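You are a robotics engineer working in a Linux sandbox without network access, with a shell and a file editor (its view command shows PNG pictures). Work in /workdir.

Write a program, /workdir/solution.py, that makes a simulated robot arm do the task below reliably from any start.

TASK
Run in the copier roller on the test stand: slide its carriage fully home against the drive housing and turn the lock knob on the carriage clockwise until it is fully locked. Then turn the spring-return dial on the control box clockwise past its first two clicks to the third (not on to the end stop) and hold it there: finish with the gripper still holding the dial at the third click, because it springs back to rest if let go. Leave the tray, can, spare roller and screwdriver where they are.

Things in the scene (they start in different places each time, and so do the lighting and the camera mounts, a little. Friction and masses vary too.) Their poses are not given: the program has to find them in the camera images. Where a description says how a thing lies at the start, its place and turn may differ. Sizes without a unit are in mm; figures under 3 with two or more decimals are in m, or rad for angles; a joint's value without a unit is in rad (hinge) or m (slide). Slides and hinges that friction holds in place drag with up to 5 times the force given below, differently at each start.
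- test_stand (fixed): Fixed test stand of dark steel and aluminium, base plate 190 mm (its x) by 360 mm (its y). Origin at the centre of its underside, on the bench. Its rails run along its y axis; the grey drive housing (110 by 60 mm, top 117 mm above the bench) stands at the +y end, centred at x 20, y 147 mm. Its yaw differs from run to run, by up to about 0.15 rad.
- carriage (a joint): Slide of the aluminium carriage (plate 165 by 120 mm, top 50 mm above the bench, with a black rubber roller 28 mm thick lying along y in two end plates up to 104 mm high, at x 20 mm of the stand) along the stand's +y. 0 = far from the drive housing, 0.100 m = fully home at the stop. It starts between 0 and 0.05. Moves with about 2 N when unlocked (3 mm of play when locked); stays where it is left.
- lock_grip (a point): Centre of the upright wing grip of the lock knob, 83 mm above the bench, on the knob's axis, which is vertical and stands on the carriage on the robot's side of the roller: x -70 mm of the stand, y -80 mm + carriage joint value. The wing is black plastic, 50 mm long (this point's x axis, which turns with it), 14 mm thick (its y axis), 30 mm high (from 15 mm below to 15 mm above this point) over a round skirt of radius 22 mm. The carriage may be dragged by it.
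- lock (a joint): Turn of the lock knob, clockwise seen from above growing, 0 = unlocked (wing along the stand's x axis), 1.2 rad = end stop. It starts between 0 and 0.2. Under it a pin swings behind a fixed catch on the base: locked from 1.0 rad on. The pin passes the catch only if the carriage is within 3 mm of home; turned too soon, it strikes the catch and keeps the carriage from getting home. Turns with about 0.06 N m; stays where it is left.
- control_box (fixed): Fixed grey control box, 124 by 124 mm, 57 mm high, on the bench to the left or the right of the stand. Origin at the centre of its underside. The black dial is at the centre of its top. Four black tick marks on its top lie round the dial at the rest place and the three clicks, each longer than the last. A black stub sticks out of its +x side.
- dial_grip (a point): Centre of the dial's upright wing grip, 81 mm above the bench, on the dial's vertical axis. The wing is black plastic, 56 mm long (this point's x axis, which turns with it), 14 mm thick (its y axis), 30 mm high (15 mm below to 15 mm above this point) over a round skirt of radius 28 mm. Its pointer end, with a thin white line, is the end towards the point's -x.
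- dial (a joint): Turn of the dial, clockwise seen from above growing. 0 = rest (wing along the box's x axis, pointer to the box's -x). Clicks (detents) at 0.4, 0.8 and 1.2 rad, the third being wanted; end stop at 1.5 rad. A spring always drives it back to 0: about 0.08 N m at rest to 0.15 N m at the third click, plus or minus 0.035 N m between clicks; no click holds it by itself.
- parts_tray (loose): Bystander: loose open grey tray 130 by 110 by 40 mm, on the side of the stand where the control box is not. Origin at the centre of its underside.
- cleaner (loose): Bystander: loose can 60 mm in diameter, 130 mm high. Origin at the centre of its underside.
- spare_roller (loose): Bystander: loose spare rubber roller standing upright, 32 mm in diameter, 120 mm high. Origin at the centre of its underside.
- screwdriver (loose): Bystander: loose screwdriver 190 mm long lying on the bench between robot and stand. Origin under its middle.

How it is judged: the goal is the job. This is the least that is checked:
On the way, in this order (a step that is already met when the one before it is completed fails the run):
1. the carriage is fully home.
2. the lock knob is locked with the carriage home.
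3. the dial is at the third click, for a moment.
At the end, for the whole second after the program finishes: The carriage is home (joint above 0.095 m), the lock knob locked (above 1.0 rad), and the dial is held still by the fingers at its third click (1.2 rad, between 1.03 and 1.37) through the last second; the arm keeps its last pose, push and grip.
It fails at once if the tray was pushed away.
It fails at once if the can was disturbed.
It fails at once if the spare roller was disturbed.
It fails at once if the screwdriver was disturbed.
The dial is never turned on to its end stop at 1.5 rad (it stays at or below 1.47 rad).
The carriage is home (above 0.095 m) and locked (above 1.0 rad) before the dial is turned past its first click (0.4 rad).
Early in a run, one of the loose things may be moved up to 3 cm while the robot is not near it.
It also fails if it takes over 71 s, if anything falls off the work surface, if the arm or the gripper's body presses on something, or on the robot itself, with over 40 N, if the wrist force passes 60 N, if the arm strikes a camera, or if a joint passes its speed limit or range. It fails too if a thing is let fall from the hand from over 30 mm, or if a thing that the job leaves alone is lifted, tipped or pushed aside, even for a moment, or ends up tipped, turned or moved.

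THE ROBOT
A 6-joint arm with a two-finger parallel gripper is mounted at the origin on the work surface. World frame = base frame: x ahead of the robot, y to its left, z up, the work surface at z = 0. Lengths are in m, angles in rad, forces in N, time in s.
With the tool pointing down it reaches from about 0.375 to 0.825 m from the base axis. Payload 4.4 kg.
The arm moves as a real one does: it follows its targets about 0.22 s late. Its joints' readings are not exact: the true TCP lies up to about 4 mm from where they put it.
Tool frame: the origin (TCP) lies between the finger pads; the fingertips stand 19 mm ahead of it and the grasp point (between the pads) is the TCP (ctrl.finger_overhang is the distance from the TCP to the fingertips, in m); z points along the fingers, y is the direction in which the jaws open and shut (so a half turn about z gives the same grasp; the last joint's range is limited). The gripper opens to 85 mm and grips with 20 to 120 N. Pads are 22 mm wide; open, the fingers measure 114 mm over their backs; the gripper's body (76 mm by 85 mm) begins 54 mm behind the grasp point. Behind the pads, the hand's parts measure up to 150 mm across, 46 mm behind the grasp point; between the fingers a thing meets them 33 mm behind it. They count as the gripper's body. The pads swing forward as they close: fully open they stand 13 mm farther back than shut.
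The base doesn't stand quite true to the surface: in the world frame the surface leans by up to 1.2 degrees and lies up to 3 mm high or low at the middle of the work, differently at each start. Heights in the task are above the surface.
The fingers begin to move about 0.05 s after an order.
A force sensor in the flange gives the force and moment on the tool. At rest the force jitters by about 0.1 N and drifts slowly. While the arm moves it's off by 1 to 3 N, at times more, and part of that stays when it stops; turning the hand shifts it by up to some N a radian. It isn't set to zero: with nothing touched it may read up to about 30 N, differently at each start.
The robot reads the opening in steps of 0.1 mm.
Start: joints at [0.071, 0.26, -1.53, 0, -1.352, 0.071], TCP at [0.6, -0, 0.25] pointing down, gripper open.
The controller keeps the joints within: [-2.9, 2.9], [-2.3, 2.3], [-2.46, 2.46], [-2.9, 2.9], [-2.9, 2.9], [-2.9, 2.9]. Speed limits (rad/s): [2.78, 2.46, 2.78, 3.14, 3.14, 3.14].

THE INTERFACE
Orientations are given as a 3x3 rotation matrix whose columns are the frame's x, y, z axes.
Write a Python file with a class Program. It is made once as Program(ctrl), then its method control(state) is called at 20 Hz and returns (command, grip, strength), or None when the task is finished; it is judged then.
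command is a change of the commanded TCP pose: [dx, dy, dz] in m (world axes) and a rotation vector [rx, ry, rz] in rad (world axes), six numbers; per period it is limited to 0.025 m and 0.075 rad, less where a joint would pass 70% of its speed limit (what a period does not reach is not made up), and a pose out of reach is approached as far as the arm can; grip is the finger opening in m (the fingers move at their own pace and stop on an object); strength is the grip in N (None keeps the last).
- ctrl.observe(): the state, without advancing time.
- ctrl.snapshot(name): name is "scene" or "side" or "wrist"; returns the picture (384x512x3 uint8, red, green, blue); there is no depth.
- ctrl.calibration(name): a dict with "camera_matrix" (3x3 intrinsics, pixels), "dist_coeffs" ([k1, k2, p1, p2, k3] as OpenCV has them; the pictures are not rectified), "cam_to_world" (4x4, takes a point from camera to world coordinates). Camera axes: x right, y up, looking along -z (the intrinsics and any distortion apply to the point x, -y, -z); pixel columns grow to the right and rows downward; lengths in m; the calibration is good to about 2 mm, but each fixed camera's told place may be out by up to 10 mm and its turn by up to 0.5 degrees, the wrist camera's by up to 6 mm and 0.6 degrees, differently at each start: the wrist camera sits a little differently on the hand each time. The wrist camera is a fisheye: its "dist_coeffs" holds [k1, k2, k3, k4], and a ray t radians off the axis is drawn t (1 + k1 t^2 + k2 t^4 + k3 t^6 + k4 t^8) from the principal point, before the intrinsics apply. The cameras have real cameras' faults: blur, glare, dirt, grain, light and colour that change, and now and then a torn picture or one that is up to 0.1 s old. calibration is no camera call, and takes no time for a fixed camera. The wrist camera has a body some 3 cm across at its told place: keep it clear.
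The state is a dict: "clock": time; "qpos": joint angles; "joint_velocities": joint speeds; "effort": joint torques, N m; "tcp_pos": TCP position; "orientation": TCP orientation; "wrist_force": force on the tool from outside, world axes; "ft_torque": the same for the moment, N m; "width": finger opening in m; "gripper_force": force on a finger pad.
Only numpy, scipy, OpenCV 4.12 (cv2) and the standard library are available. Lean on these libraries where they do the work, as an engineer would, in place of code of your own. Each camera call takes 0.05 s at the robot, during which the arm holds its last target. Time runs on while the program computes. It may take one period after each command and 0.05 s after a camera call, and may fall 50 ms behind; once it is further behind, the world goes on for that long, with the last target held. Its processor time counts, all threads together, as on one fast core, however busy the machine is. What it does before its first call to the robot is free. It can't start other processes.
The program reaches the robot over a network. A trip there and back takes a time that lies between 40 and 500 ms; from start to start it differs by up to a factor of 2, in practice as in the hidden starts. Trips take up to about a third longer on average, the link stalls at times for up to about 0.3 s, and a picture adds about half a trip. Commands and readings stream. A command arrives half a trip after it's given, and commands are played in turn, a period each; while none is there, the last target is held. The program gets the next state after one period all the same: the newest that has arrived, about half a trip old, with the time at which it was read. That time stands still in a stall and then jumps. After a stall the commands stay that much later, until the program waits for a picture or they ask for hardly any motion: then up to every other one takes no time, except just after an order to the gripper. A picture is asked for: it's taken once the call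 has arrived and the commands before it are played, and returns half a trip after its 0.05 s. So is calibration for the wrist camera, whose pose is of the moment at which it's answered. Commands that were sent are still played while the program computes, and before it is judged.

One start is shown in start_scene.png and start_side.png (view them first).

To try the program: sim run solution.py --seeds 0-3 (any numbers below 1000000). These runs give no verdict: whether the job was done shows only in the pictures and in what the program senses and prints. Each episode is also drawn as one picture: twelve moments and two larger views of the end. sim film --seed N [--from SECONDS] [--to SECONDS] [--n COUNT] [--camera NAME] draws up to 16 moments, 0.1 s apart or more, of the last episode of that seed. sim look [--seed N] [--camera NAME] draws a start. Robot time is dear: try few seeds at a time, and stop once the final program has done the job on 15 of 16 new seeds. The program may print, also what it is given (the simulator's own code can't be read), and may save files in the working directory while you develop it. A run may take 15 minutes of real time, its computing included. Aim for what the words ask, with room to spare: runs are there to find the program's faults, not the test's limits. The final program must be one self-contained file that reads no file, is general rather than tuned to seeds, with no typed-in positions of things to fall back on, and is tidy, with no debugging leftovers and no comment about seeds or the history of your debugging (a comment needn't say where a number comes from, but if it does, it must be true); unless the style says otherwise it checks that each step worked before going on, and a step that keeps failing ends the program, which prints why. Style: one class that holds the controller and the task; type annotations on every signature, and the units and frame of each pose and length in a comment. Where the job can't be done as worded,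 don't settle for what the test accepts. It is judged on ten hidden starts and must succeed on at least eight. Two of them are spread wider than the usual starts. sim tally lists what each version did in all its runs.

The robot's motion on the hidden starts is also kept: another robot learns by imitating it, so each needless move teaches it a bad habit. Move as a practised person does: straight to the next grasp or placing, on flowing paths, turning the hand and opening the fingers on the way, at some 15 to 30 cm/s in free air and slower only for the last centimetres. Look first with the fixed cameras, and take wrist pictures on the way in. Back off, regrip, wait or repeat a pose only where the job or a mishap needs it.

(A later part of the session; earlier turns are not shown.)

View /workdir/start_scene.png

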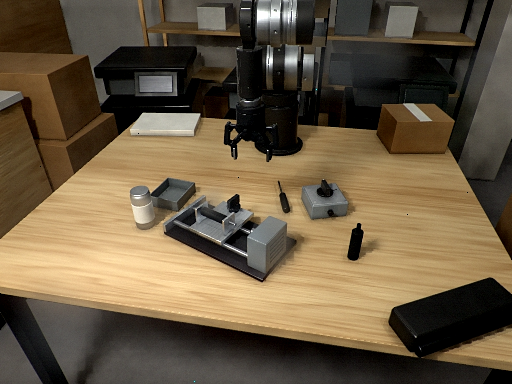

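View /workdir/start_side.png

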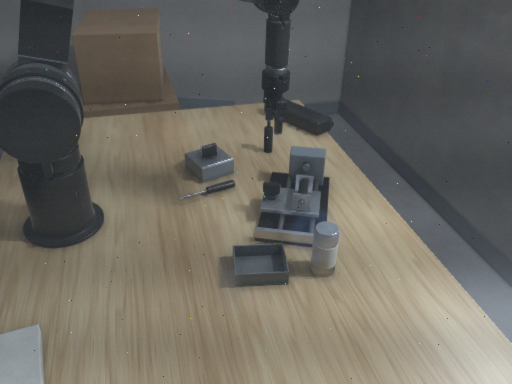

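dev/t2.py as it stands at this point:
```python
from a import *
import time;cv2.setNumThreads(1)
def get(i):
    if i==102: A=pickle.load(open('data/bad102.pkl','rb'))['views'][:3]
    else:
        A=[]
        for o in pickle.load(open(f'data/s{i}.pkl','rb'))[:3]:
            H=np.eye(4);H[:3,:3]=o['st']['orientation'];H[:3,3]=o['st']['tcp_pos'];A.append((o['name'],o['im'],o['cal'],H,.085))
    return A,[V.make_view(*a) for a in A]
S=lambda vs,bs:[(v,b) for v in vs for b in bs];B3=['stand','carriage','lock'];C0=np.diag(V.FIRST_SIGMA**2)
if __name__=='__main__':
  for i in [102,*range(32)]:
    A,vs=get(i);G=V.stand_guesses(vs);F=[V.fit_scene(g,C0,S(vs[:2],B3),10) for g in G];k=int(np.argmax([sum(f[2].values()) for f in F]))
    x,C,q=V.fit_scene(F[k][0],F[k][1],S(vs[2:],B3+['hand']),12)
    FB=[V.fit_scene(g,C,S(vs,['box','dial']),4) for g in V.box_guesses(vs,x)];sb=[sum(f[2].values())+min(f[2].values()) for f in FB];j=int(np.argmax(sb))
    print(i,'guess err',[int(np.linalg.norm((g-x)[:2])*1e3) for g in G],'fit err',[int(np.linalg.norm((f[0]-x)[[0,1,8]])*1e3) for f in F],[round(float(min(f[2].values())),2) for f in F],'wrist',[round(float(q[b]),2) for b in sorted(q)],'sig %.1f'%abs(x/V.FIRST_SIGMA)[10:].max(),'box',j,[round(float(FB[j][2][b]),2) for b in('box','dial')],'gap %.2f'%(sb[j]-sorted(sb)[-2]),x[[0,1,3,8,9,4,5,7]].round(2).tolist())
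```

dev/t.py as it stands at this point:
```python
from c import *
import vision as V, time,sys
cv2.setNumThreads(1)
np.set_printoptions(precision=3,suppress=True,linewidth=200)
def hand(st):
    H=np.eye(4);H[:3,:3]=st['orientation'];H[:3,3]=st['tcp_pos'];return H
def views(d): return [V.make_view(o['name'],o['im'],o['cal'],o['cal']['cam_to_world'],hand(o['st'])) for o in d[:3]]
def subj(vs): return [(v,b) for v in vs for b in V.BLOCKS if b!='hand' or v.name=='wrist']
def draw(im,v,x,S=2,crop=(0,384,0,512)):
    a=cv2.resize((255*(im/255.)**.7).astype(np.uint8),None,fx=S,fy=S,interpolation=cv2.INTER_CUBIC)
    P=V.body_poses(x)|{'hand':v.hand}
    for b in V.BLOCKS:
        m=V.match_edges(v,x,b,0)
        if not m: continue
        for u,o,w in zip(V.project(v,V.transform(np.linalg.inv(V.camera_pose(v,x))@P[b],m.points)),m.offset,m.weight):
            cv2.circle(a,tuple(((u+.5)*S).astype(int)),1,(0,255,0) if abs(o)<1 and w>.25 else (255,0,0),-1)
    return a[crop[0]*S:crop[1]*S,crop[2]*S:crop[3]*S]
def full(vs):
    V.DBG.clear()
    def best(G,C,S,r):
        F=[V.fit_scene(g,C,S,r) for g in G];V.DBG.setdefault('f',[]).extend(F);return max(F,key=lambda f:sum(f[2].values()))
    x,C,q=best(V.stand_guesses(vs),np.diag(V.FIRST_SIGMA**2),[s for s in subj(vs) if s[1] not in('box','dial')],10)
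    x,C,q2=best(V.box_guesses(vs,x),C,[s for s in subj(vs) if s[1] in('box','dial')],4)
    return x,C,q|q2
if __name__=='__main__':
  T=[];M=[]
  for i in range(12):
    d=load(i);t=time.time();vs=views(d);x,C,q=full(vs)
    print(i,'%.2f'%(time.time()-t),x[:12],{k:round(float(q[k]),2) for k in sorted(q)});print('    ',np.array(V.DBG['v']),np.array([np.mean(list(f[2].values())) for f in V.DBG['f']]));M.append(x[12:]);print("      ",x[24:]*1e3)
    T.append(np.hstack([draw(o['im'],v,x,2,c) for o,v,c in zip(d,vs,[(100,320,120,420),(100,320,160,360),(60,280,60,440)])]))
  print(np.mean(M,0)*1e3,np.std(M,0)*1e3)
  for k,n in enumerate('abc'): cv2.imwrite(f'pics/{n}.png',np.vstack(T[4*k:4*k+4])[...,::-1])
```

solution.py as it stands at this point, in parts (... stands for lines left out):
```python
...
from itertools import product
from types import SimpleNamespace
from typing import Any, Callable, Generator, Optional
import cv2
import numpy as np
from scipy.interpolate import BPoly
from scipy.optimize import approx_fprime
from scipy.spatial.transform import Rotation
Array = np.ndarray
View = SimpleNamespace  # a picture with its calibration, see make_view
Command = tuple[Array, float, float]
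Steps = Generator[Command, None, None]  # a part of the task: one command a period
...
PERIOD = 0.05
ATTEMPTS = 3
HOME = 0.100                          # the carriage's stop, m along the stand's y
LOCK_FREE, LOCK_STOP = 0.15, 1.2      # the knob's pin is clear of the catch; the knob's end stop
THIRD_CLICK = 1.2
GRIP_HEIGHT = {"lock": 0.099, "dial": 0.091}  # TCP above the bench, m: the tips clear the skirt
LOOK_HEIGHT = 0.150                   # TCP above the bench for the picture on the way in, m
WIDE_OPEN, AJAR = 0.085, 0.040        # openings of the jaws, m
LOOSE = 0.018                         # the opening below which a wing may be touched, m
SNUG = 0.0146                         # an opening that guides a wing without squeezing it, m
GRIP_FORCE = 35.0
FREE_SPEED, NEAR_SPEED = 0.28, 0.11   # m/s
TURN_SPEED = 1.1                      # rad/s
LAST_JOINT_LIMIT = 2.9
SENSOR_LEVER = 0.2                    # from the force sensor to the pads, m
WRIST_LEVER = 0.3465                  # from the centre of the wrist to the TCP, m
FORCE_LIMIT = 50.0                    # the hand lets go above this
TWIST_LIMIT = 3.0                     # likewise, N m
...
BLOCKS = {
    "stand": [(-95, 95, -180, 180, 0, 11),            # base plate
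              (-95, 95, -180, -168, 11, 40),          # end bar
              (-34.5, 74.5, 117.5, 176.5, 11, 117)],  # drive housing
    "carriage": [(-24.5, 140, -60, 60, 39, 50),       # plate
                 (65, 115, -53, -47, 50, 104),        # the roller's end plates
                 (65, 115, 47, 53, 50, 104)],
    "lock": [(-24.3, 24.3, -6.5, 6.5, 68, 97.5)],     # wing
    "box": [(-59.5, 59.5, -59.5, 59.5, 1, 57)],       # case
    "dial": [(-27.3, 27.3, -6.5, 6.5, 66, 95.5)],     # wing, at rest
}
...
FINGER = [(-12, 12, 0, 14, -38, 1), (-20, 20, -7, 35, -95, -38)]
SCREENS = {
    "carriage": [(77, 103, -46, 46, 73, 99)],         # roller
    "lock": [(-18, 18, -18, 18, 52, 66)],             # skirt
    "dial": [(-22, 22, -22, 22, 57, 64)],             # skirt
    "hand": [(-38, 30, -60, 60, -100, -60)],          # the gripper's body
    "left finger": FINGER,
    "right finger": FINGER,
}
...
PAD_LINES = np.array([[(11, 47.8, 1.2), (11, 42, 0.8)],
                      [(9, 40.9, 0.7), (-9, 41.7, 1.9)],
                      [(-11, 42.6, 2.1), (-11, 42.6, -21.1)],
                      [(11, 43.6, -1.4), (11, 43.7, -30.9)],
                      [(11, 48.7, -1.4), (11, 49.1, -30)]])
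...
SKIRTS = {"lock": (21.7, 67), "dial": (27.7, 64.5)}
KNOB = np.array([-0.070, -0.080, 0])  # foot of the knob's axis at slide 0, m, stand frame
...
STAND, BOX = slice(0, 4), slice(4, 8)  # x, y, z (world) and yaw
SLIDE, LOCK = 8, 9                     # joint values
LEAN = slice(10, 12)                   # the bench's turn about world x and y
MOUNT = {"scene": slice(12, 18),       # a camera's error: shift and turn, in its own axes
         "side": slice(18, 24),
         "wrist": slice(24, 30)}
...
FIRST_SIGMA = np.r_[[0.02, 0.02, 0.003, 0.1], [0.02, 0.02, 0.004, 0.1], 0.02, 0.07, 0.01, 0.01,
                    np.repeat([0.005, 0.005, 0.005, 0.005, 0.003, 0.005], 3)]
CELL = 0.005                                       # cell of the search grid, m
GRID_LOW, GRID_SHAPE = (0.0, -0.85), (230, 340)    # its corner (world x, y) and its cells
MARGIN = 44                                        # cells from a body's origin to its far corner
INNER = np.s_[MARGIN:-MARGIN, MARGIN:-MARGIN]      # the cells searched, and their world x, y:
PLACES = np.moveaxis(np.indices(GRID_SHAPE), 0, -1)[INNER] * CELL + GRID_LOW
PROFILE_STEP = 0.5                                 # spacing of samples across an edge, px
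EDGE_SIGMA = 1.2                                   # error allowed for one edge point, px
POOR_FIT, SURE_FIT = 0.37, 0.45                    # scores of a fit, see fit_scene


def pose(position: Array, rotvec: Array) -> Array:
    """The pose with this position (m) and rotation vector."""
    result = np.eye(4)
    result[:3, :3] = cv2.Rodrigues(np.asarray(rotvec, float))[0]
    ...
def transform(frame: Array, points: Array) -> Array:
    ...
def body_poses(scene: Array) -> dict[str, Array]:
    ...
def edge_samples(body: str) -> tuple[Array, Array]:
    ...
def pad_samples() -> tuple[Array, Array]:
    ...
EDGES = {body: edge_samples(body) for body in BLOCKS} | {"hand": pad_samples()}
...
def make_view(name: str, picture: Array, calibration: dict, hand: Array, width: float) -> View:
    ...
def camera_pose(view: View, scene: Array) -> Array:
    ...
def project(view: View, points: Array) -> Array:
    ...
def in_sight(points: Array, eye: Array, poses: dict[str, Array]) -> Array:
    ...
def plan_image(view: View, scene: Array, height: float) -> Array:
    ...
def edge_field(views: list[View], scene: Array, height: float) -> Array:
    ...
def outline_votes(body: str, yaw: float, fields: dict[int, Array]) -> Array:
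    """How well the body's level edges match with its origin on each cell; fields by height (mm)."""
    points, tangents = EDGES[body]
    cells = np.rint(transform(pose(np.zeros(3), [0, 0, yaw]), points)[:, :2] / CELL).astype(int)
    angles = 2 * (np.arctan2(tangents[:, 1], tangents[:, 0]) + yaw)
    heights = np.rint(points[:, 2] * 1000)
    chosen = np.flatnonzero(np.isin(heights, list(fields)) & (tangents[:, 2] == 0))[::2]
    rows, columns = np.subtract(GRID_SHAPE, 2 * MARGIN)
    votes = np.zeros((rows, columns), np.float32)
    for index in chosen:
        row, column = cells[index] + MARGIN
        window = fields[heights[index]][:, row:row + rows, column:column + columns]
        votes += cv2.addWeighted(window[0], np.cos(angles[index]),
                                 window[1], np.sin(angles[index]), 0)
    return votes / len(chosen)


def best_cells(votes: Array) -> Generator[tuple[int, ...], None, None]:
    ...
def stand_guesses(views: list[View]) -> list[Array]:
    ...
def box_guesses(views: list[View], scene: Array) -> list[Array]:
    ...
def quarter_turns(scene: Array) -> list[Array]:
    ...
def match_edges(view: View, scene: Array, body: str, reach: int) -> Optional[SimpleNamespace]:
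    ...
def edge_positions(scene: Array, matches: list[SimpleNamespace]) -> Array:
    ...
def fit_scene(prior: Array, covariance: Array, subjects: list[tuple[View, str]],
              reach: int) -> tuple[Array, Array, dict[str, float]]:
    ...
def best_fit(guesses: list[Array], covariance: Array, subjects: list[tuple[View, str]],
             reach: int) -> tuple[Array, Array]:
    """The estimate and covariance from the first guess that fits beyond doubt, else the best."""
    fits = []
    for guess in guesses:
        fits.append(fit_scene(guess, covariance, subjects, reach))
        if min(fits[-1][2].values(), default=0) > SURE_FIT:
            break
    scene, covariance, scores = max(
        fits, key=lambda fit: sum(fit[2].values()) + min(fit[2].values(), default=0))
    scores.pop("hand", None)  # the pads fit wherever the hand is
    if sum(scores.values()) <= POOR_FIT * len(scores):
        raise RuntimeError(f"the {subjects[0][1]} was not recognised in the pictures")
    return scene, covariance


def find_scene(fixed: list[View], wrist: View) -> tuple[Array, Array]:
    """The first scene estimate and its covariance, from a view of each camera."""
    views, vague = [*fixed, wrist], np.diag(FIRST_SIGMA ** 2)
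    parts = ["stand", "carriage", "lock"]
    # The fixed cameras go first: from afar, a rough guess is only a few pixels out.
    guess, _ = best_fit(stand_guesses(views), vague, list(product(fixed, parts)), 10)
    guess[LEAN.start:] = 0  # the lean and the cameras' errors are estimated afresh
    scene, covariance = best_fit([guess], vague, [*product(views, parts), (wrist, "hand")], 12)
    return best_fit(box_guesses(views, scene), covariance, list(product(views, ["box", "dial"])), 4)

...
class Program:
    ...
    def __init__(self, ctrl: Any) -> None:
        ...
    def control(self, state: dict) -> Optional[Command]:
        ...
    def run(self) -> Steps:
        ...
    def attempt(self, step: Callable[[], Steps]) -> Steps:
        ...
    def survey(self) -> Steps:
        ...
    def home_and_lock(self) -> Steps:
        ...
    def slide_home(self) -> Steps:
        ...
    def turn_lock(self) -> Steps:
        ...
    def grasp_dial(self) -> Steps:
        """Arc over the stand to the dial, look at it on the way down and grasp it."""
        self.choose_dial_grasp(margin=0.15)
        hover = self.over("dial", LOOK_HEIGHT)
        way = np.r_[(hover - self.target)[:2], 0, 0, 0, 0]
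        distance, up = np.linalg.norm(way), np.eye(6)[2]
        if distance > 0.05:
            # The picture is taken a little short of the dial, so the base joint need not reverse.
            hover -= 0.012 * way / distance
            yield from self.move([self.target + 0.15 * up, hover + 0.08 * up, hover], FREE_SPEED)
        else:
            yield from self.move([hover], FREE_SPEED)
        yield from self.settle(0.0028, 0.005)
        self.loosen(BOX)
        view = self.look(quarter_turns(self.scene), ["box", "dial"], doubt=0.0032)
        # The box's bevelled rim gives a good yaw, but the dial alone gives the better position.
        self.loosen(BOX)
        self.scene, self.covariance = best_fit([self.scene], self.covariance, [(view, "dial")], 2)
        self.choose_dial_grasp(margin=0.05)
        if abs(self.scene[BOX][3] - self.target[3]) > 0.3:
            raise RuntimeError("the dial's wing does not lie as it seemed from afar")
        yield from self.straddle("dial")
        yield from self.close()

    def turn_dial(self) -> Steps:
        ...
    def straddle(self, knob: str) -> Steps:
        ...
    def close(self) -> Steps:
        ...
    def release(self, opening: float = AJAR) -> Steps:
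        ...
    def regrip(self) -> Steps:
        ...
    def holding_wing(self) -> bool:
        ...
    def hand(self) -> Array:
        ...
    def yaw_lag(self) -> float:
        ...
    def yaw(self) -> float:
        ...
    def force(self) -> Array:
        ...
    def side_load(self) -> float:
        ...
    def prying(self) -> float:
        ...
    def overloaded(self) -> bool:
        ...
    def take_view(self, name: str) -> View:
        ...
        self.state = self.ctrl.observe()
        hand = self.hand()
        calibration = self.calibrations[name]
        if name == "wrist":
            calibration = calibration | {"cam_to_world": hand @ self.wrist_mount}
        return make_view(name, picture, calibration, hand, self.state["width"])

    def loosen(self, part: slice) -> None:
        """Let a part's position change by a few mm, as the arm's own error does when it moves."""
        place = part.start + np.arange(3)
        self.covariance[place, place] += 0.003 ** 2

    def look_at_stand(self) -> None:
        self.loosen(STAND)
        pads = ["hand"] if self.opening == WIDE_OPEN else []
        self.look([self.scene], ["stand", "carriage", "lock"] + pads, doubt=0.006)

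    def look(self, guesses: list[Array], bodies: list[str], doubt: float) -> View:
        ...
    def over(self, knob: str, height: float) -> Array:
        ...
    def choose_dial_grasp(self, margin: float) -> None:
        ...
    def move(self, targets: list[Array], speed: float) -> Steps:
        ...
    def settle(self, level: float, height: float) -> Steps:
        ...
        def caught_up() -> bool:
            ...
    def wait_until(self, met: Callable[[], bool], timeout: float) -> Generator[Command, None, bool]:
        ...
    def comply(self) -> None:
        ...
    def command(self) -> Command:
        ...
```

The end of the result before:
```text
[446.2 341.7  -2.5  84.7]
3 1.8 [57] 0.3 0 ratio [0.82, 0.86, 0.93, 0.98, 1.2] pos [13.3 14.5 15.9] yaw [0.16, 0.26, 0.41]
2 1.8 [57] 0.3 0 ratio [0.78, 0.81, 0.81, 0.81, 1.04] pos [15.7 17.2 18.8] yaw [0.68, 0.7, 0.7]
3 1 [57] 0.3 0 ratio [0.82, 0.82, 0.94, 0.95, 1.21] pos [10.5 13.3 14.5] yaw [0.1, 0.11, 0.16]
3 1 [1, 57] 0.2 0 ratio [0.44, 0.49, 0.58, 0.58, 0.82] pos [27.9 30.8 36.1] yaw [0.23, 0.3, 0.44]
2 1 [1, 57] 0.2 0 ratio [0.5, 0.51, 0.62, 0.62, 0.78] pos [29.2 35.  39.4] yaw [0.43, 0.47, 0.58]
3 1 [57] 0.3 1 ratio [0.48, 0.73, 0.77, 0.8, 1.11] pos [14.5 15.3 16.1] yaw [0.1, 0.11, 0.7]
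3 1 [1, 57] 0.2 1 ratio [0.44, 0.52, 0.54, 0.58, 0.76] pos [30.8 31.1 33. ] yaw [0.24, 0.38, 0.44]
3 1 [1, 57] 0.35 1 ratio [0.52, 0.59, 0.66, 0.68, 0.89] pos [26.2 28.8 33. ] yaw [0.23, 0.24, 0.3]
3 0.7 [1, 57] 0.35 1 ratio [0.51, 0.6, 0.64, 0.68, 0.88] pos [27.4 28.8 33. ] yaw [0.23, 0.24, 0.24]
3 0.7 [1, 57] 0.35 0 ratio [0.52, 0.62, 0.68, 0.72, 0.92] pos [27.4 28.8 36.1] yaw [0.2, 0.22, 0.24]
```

```bash
cd /workdir; sed -i 's/(tangents\[:, 2\] == 0))\[::2\]/(tangents[:, 2] == 0))/' solution.py; OMP_NUM_THREADS=1 python3 dev/t5.py
```

```text
[444.9 341.   -2.  102.3]
3 1.8 [57] 0.3 0 ratio [0.99, 0.99, 1.0, 1.01, 1.23] pos [ 9.5  9.8 14.5] yaw [0.07, 0.08, 0.1]
2 1.8 [57] 0.3 0 ratio [0.92, 0.96, 0.98, 1.0, 1.22] pos [ 9.6  9.8 14.5] yaw [0.1, 0.13, 0.19]
3 1 [57] 0.3 0 ratio [0.92, 0.93, 0.97, 0.99, 1.3] pos [ 9.1  9.8 14.5] yaw [0.07, 0.08, 0.11]
3 1 [1, 57] 0.2 0 ratio [0.71, 0.81, 0.87, 0.92, 1.27] pos [ 9.1  9.8 11.5] yaw [0.06, 0.06, 0.07]
2 1 [1, 57] 0.2 0 ratio [0.74, 0.87, 0.92, 0.93, 1.25] pos [10.  14.2 14.5] yaw [0.06, 0.08, 0.13]
3 1 [57] 0.3 1 ratio [0.68, 0.87, 0.87, 0.89, 1.22] pos [ 9.7  9.8 14.5] yaw [0.07, 0.08, 0.11]
3 1 [1, 57] 0.2 1 ratio [0.63, 0.71, 0.79, 0.85, 1.17] pos [10.  10.5 11.5] yaw [0.06, 0.06, 0.1]
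3 1 [1, 57] 0.35 1 ratio [0.68, 0.79, 0.8, 0.91, 1.16] pos [11.5 13.5 18.1] yaw [0.06, 0.1, 0.2]
3 0.7 [1, 57] 0.35 1 ratio [0.7, 0.79, 0.83, 0.9, 1.18] pos [10.  10.5 11.5] yaw [0.06, 0.06, 0.1]
3 0.7 [1, 57] 0.35 0 ratio [0.78, 0.92, 0.93, 0.94, 1.29] pos [ 9.2  9.8 11.5] yaw [0.05, 0.06, 0.07]
```

```bash
cd /workdir; python3 - <<'E'
s=open('solution.py').read()
def rep(a,b):
    global s
    assert s.count(a)==1,a
    s=s.replace(a,b)
rep('0.37, 0.45','0.30, 0.45')
rep('''             reach: int) -> tuple[Array, Array]:
    """The estimate and covariance from the first guess that fits beyond doubt, else the best."""''','''             reach: int, least: float = POOR_FIT) -> tuple[Array, Array]:
    """The estimate and covariance from the first guess that fits beyond doubt, else the best.

    Raises RuntimeError if the mean score of that fit is no better than least.
    """''')
rep('<= POOR_FIT * len','<= least * len')
rep('list(product(fixed, parts)), 10)','list(product(fixed, parts)), 10, least=0)')
rep('["box", "dial"])), 4)','["box", "dial"])), 6)')
rep('''(tangents[:, 2] == 0))
''','''(tangents[:, 2] == 0))
    if body == "stand":  # it has points to spare; an odd stride keeps some of every side
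        chosen = chosen[::3]
''')
open('solution.py','w').write(s)
E
cat > dev/t6.py <<'E'
from t2 import *
from multiprocessing import Pool
def f(i):
    A,vs=get(i);t=time.time();x,C=V.find_scene(vs[:2],vs[2]);t=time.time()-t;g=[int(np.linalg.norm((g-x)[[0,1,8]])*1e3) for g in V.stand_guesses(vs)];o=[]
    for k in range(3):
        B=[list(a) for a in A];B[k][1]=np.clip(B[k][1]*.45+175,0,255).astype(np.uint8);w=[V.make_view(*b) for b in B]
        try: y,_=V.find_scene(w[:2],w[2]);o.append((int(abs(y-x)[[0,1,8,4,5]].max()*1e3),round(float(abs(y-x)[[3,7]].max()),2)))
        except RuntimeError as e: o.append(str(e)[:9])
    return i,'%.2f'%t,g[:2],x[[0,1,3,8,4,5,7]].round(3).tolist(),o
for r in Pool(4).map(f,[*range(32),102,201,203]): print(*r)
E
awk 'length>100{print FNR": "length}' solution.py; OMP_NUM_THREADS=1 python3 dev/t6.py
```

```text
0 0.64 [11, 60] [0.618, 0.082, 0.356, 0.019, 0.551, -0.292, 0.086] [(0, 0.0), (0, 0.0), (0, 0.0)]
1 0.53 [21, 374] [0.511, 0.148, 0.387, 0.036, 0.564, -0.329, 0.087] [(0, 0.0), (0, 0.0), (0, 0.0)]
2 0.54 [8, 33] [0.683, 0.025, -0.139, 0.045, 0.48, -0.288, -0.023] [(0, 0.0), (0, 0.0), (0, 0.0)]
3 0.67 [10, 80] [0.622, 0.076, 0.062, 0.043, 0.545, -0.301, 0.641] [(0, 0.0), (0, 0.0), (0, 0.0)]
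4 0.52 [4, 42] [0.66, -0.051, 0.141, 0.024, 0.461, -0.27, -0.039] [(0, 0.0), (0, 0.0), (0, 0.0)]
5 0.53 [6, 57] [0.704, -0.039, -0.297, 0.043, 0.451, 0.304, -0.615] [(0, 0.0), (0, 0.0), (0, 0.0)]
6 0.63 [11, 75] [0.606, 0.002, 0.359, 0.027, 0.483, 0.424, -0.084] [(0, 0.0), (0, 0.0), (0, 0.0)]
7 1.04 [3, 74] [0.5, 0.109, -0.186, 0.025, 0.569, -0.39, 0.109] [(0, 0.0), (0, 0.0), (0, 0.0)]
8 0.55 [21, 344] [0.514, -0.005, -0.304, 0.009, 0.492, 0.31, 0.085] [(0, 0.0), (0, 0.0), (0, 0.0)]
9 0.61 [9, 53] [0.707, -0.084, -0.361, 0.046, 0.421, 0.453, 0.277] [(1, 0.0), (0, 0.0), (0, 0.0)]
10 0.56 [5, 51] [0.581, -0.045, -0.034, 0.015, 0.432, -0.383, -0.196] [(0, 0.0), (0, 0.0), (0, 0.0)]
11 0.93 [8, 75] [0.489, 0.096, 0.001, 0.03, 0.557, 0.386, -0.44] [(0, 0.01), (0, 0.0), (0, 0.0)]
12 0.50 [2, 38] [0.482, 0.14, -0.108, 0.047, 0.459, -0.391, -0.295] [(0, 0.0), (0, 0.0), (0, 0.0)]
13 0.48 [11, 246] [0.694, -0.015, -0.475, 0.05, 0.545, -0.287, -0.726] [(0, 0.0), (0, 0.01), (0, 0.0)]
14 0.52 [5, 79] [0.711, 0.05, -0.054, 0.002, 0.466, 0.389, 0.028] [(0, 0.0), (0, 0.01), (0, 0.01)]
15 0.51 [24, 172] [0.563, -0.009, -0.451, 0.039, 0.441, 0.24, -0.566] [(1, 0.0), (0, 0.0), (0, 0.0)]
16 0.86 [9, 68] [0.646, -0.033, -0.441, 0.019, 0.492, -0.343, 0.128] [(0, 0.0), (0, 0.0), (0, 0.0)]
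17 0.49 [6, 40] [0.639, -0.074, -0.013, 0.04, 0.403, 0.356, 0.349] [(0, 0.01), (0, 0.07), (0, 0.01)]
18 0.50 [3, 123] [0.638, 0.103, -0.297, 0.006, 0.511, 0.416, 0.062] [(0, 0.0), (0, 0.0), (0, 0.0)]
19 0.50 [5, 55] [0.593, -0.056, -0.012, 0.026, 0.552, 0.337, 0.127] [(0, 0.0), (0, 0.0), (0, 0.0)]
20 0.58 [3, 78] [0.628, 0.047, 0.249, 0.031, 0.422, 0.316, 0.251] [(0, 0.0), (0, 0.02), (0, 0.0)]
21 0.54 [10, 62] [0.575, -0.075, 0.006, 0.023, 0.567, 0.285, -0.412] [(0, 0.0), (0, 0.0), (0, 0.01)]
22 0.52 [4, 59] [0.661, -0.037, -0.305, 0.02, 0.394, 0.392, 0.73] [(0, 0.01), (0, 0.0), (0, 0.01)]
23 0.51 [9, 56] [0.71, 0.013, -0.327, 0.001, 0.431, -0.319, -0.116] [(0, 0.0), (0, 0.0), (0, 0.0)]
24 0.55 [8, 84] [0.532, 0.069, 0.147, 0.036, 0.61, -0.347, -0.121] [(0, 0.01), (0, 0.0), (0, 0.0)]
25 0.50 [7, 137] [0.637, 0.033, -0.319, 0.031, 0.365, -0.387, 0.051] [(0, 0.0), (1, 0.0), (1, 0.0)]
26 0.50 [8, 50] [0.704, 0.037, -0.102, 0.008, 0.416, 0.356, 0.025] [(0, 0.0), (0, 0.0), (0, 0.01)]
27 0.55 [3, 73] [0.515, 0.073, -0.111, 0.03, 0.377, -0.31, -0.532] [(0, 0.0), (0, 0.0), (0, 0.0)]
28 0.57 [2, 42] [0.677, -0.058, 0.103, 0.037, 0.461, -0.392, 0.187] [(0, 0.0), (0, 0.0), (0, 0.0)]
29 0.52 [8, 65] [0.643, -0.118, -0.212, 0.049, 0.565, -0.395, -0.154] [(0, 0.02), (0, 0.0), (0, 0.0)]
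30 0.45 [5, 66] [0.507, -0.085, 0.252, 0.006, 0.471, 0.298, -0.53] [(0, 0.01), (0, 0.0), (0, 0.0)]
31 0.53 [12, 62] [0.712, -0.033, -0.196, 0.049, 0.45, -0.317, -0.193] [(0, 0.0), (0, 0.01), (0, 0.0)]
102 0.49 [30, 143] [0.544, -0.094, -0.404, 0.028, 0.435, -0.41, -0.364] [(0, 0.0), (0, 0.0), (0, 0.0)]
201 0.94 [8, 82] [0.611, 0.065, -0.109, 0.028, 0.445, 0.341, 0.105] [(0, 0.0), (0, 0.0), (0, 0.0)]
203 1.14 [4, 56] [0.606, -0.075, 0.009, 0.02, 0.479, 0.355, 0.109] [(0, 0.03), (0, 0.0), (0, 0.02)]
```

```bash
cd /workdir; python3 - <<'E'
s=open('solution.py').read()
def rep(a,b):
    global s
    assert s.count(a)==1,a
    s=s.replace(a,b)
rep('''    def loosen(self, part: slice) -> None:
        """Let a part's position change by a few mm, as the arm's own error does when it moves."""
        place = part.start + np.arange(3)
        self.covariance[place, place] += 0.003 ** 2
''','''    def loosen(self, part: slice, turn: float = 0.02) -> None:
        """Let the next fit shift a part by a few mm (the arm's own error) and turn it (rad)."""
        self.covariance[part, part] += np.diag(np.square([0.003, 0.003, 0.003, turn]))
''')
rep('''        self.loosen(BOX)
        self.scene,''','''        self.loosen(BOX, turn=0)
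        self.scene,''')
open('solution.py','w').write(s)
E
for r in 300-303 304-307 308-311 312-315; do sim run solution.py --seeds $r | grep -v printed: | sed 's/peaks (.*): /peaks /' | tee last.txt; grep -q -e stopped -e Giving last.txt && break; done
```

```text
seed 300: ran (21.94 s, 0.58 s of it while the program computed)
  peaks {'wrist_N': 18.85, 'joint_speed': 0.45}
    Home and locked: carriage at 0.0999 m, knob at 1.22 rad.
    Done: holding the dial at 1.19 rad.
seed 301: ran (21.33 s, 0.8 s of it while the program computed)
  peaks {'wrist_N': 25.33, 'joint_speed': 0.34}
    Home and locked: carriage at 0.1008 m, knob at 1.22 rad.
    Done: holding the dial at 1.20 rad.
seed 302: ran (21.0 s, 0.57 s of it while the program computed)
  peaks {'wrist_N': 15.69, 'joint_speed': 0.34}
    Home and locked: carriage at 0.1004 m, knob at 1.20 rad.
    Done: holding the dial at 1.19 rad.
seed 303: ran (22.17 s, 0.64 s of it while the program computed)
  peaks {'wrist_N': 21.93, 'joint_speed': 0.51}
    Home and locked: carriage at 0.1002 m, knob at 1.21 rad.
    Done: holding the dial at 1.19 rad.
seed 300 drawn, picture: /workdir/pics/film_68_300.png
seed 301 drawn, picture: /workdir/pics/film_68_301.png
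seed 302 drawn, picture: /workdir/pics/film_68_302.png
seed 303 drawn, picture: /workdir/pics/film_68_303.png
4 run
seed 304: ran (20.83 s, 0.61 s of it while the program computed)
  peaks {'wrist_N': 25.28, 'joint_speed': 0.35}
    Home and locked: carriage at 0.0990 m, knob at 1.22 rad.
    Done: holding the dial at 1.20 rad.
seed 305: ran (23.32 s, 1.05 s of it while the program computed)
  peaks {'wrist_N': 43.01, 'joint_speed': 0.47}
    Home and locked: carriage at 0.1008 m, knob at 1.22 rad.
    Regripping: the load on the dial is high.
    Done: holding the dial at 1.20 rad.
seed 306: ran (21.03 s, 0.56 s of it while the program computed)
  peaks {'wrist_N': 27.16, 'joint_speed': 0.4}
    Home and locked: carriage at 0.1002 m, knob at 1.20 rad.
    Done: holding the dial at 1.19 rad.
seed 307: ran (20.81 s, 0.59 s of it while the program computed)
  peaks {'wrist_N': 45.6, 'joint_speed': 0.42}
    Home and locked: carriage at 0.1002 m, knob at 1.19 rad.
    Done: holding the dial at 1.20 rad.
seed 304 drawn, picture: /workdir/pics/film_72_304.png
seed 305 drawn, picture: /workdir/pics/film_72_305.png
seed 306 drawn, picture: /workdir/pics/film_72_306.png
seed 307 drawn, picture: /workdir/pics/film_72_307.png
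4 run
seed 308: ran (23.29 s, 0.64 s of it while the program computed)
  peaks {'wrist_N': 35.87, 'joint_speed': 0.33}
    Home and locked: carriage at 0.0996 m, knob at 1.23 rad.
    Done: holding the dial at 1.19 rad.
seed 309: ran (21.77 s, 0.55 s of it while the program computed)
  peaks {'wrist_N': 31.6, 'joint_speed': 0.34}
    Home and locked: carriage at 0.1000 m, knob at 1.24 rad.
    Done: holding the dial at 1.20 rad.
seed 310: ran (20.32 s, 0.46 s of it while the program computed)
  peaks {'wrist_N': 21.77, 'joint_speed': 0.35}
    Home and locked: carriage at 0.1009 m, knob at 1.21 rad.
    Done: holding the dial at 1.20 rad.
seed 311: ran (22.81 s, 0.63 s of it while the program computed)
  peaks {'wrist_N': 39.29, 'joint_speed': 0.34}
    Home and locked: carriage at 0.1012 m, knob at 1.23 rad.
    Done: holding the dial at 1.20 rad.
seed 308 drawn, picture: /workdir/pics/film_76_308.png
seed 309 drawn, picture: /workdir/pics/film_76_309.png
seed 310 drawn, picture: /workdir/pics/film_76_310.png
seed 311 drawn, picture: /workdir/pics/film_76_311.png
4 run
seed 312: ran (24.87 s, 0.62 s of it while the program computed)
  peaks {'wrist_N': 38.48, 'joint_speed': 0.44}
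    Home and locked: carriage at 0.1008 m, knob at 1.22 rad.
    Done: holding the dial at 1.19 rad.
seed 313: ran (20.39 s, 0.59 s of it while the program computed)
  peaks {'wrist_N': 26.41, 'joint_speed': 0.47}
    Home and locked: carriage at 0.1001 m, knob at 1.22 rad.
    Done: holding the dial at 1.20 rad.
seed 314: ran (19.56 s, 0.68 s of it while the program computed)
  peaks {'wrist_N': 19.43, 'joint_speed': 0.34}
    Home and locked: carriage at 0.1003 m, knob at 1.21 rad.
    Done: holding the dial at 1.20 rad.
seed 315: ran (21.01 s, 0.6 s of it while the program computed)
  peaks {'wrist_N': 43.01, 'joint_speed': 0.34}
    Home and locked: carriage at 0.1002 m, knob at 1.21 rad.
    Done: holding the dial at 1.19 rad.
seed 312 drawn, picture: /workdir/pics/film_80_312.png
seed 313 drawn, picture: /workdir/pics/film_80_313.png
seed 314 drawn, picture: /workdir/pics/film_80_314.png
seed 315 drawn, picture: /workdir/pics/film_80_315.png
4 run
```

```bash
cd /workdir; python3 - <<'E'
import cv2,glob,numpy as np
A=[];B=[]
for s in range(300,316):
    a=cv2.imread(glob.glob(f'pics/film_*_{s}.png')[0])
    t=cv2.resize((255*(a[835:1005,215:385]/255.)**.7).astype(np.uint8),(400,400),interpolation=cv2.INTER_CUBIC);cv2.putText(t,str(s),(5,22),0,.7,(0,0,255),2);A.append(t)
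    g=lambda i:cv2.cvtColor(i,cv2.COLOR_BGR2GRAY)[75:190,35:275];f,l=g(a[:225,:300]),g(a[450:675,900:]);B.append(cv2.resize(np.dstack([f,f,l]),None,fx=2,fy=2))
for n,T in(('a',A),('b',B)): cv2.imwrite(f'pics/{n}.png',np.vstack([np.hstack(T[i:i+4]) for i in range(0,16,4)]))
E
sim tally | tail -8; grep -n -i -e seed -e DBG -e 'open(' solution.py; awk 'length>100' solution.py; python3 - <<'E'
import ast
t=ast.parse(open('/workdir/solution.py').read())
print([n.name for n in ast.walk(t) if isinstance(n,ast.FunctionDef) and (n.returns is None or any(a.annotation is None and a.arg!='self' for a in n.args.args))],[n.name for n in ast.walk(t) if isinstance(n,ast.ClassDef)])
E
```

View /workdir/pics/a.png

View /workdir/pics/b.png

```text
version 9, dev/logged.py: 2 runs, on seeds 0-1; peak wrist force 34 N, highest fall 0 mm, largest shift of a thing to be left alone 0 mm
version 10, dev/logged.py: 4 runs, on seeds 4-7; peak wrist force 33 N, highest fall 0 mm, largest shift of a thing to be left alone 0 mm
version 11, dev/logged.py: 5 runs, on seeds 5,7-9,11; peak wrist force 40 N, highest fall 0 mm, largest shift of a thing to be left alone 0 mm
version 12, dev/logged.py: 1 runs, on seeds 5; peak wrist force 28 N, highest fall 0 mm, largest shift of a thing to be left alone 0 mm
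version 13, solution.py: 4 runs, on seeds 100-103; peak wrist force 65 N, highest fall 0 mm, largest shift of a thing to be left alone 0 mm
version 14, dev/logged.py: 1 runs, on seeds 102; peak wrist force 65 N, highest fall 0 mm, largest shift of a thing to be left alone 0 mm
version 15, solution.py: 4 runs, on seeds 200-203; peak wrist force 41 N, highest fall 0 mm, largest shift of a thing to be left alone 0 mm
version 16, solution.py as it stands: 16 runs, on seeds 300-315; peak wrist force 46 N, highest fall 0 mm, largest shift of a thing to be left alone 0 mm
[] ['Program']
```

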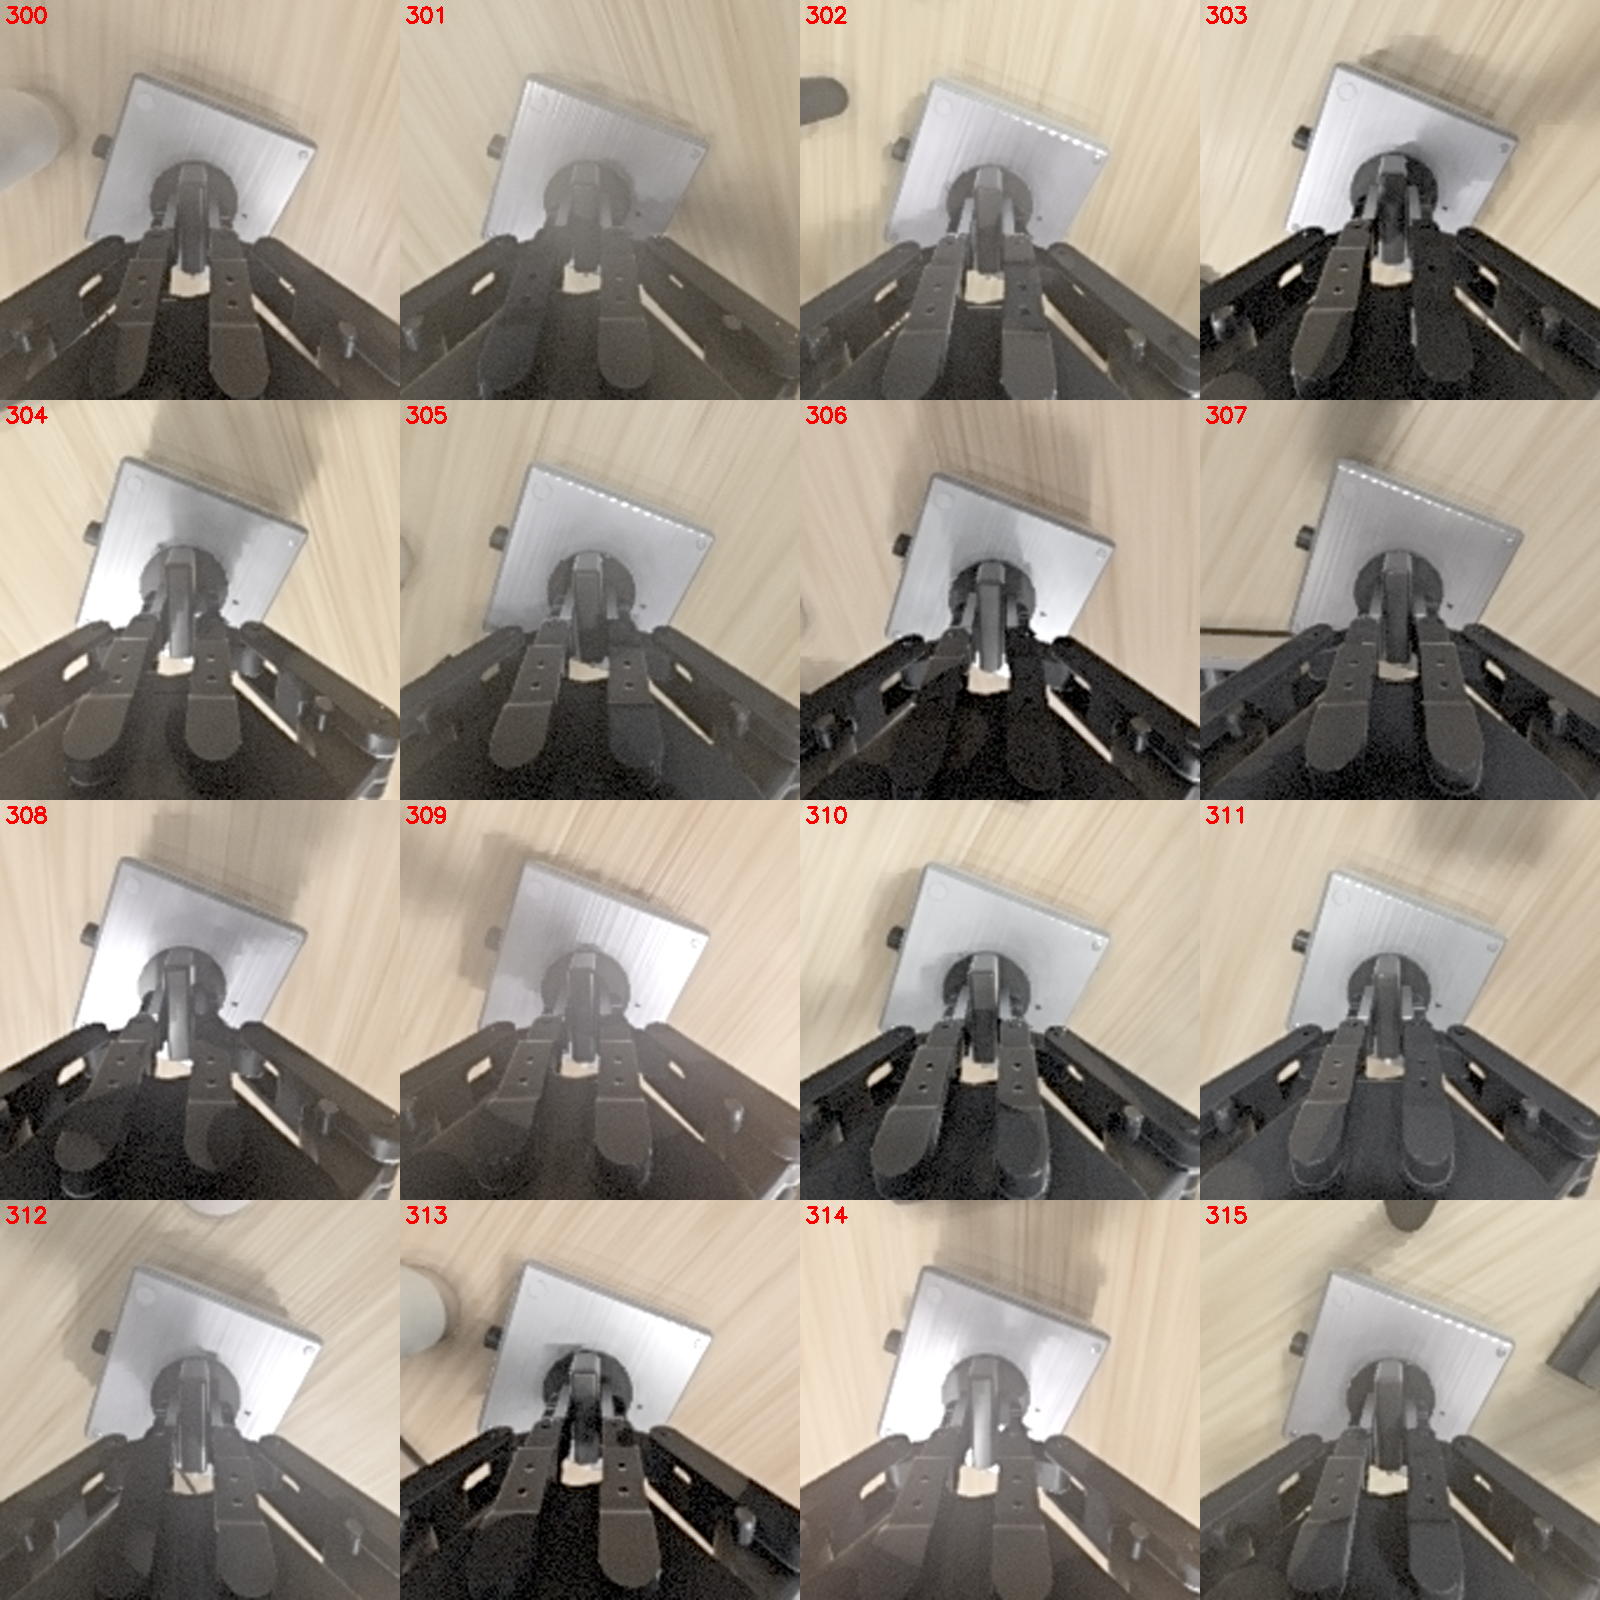

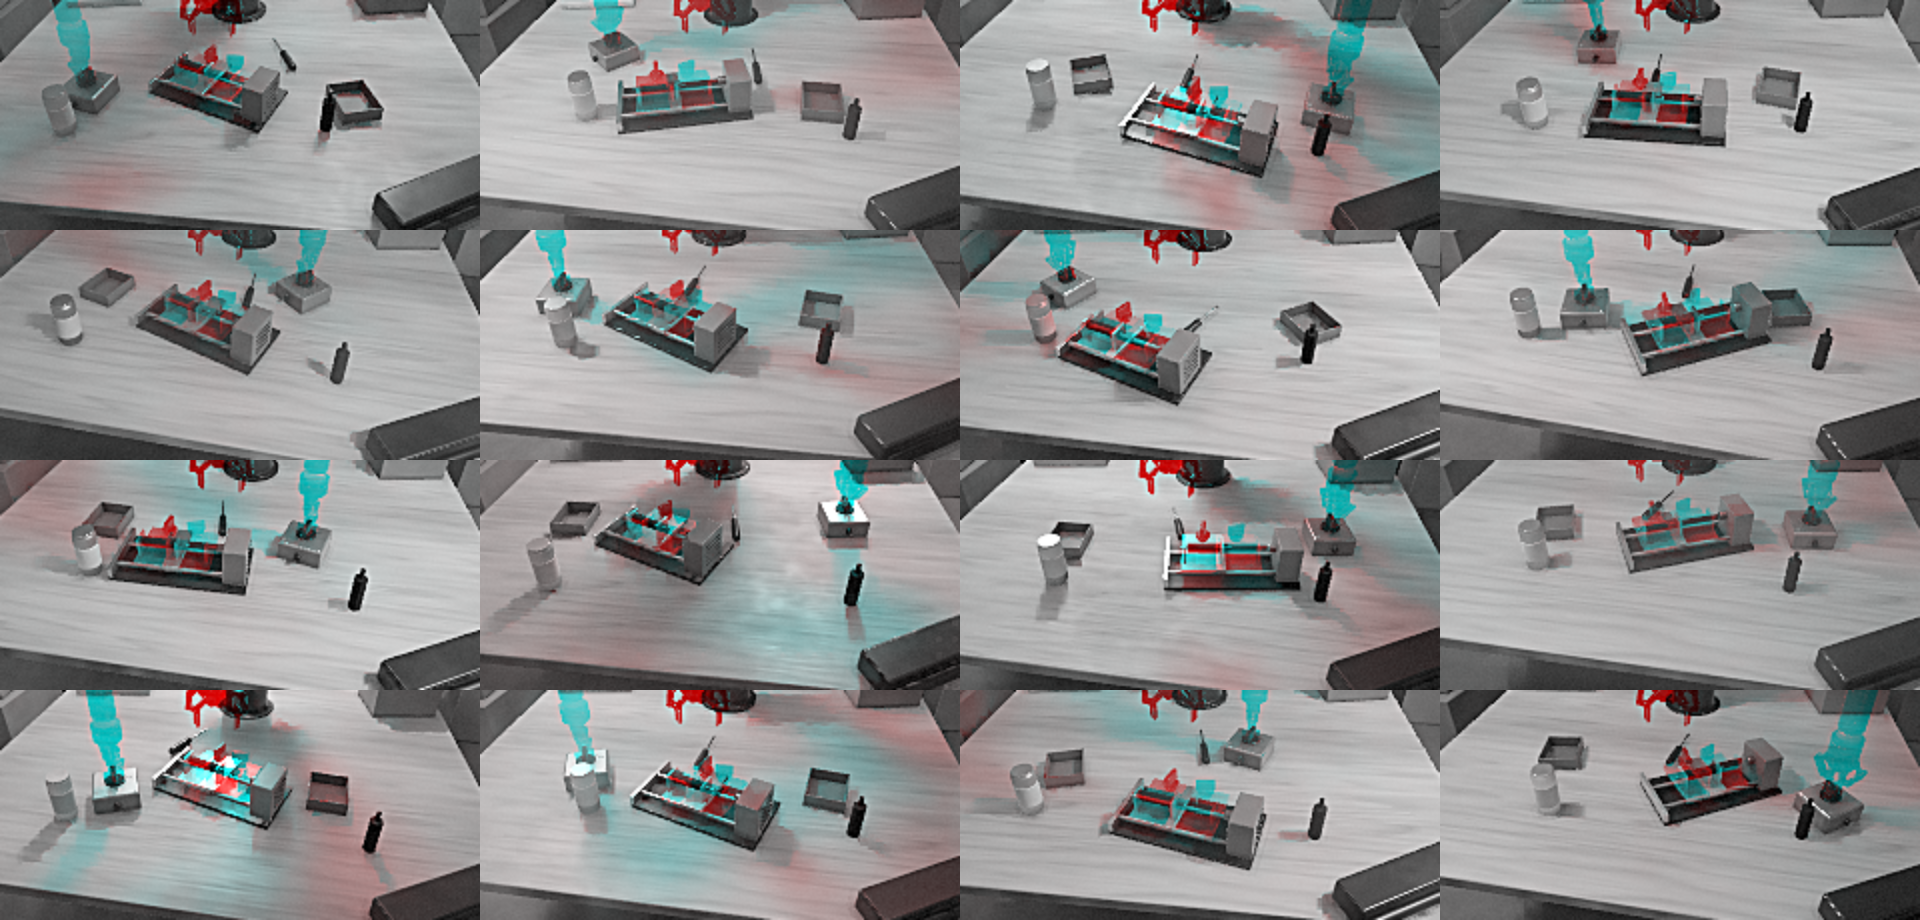

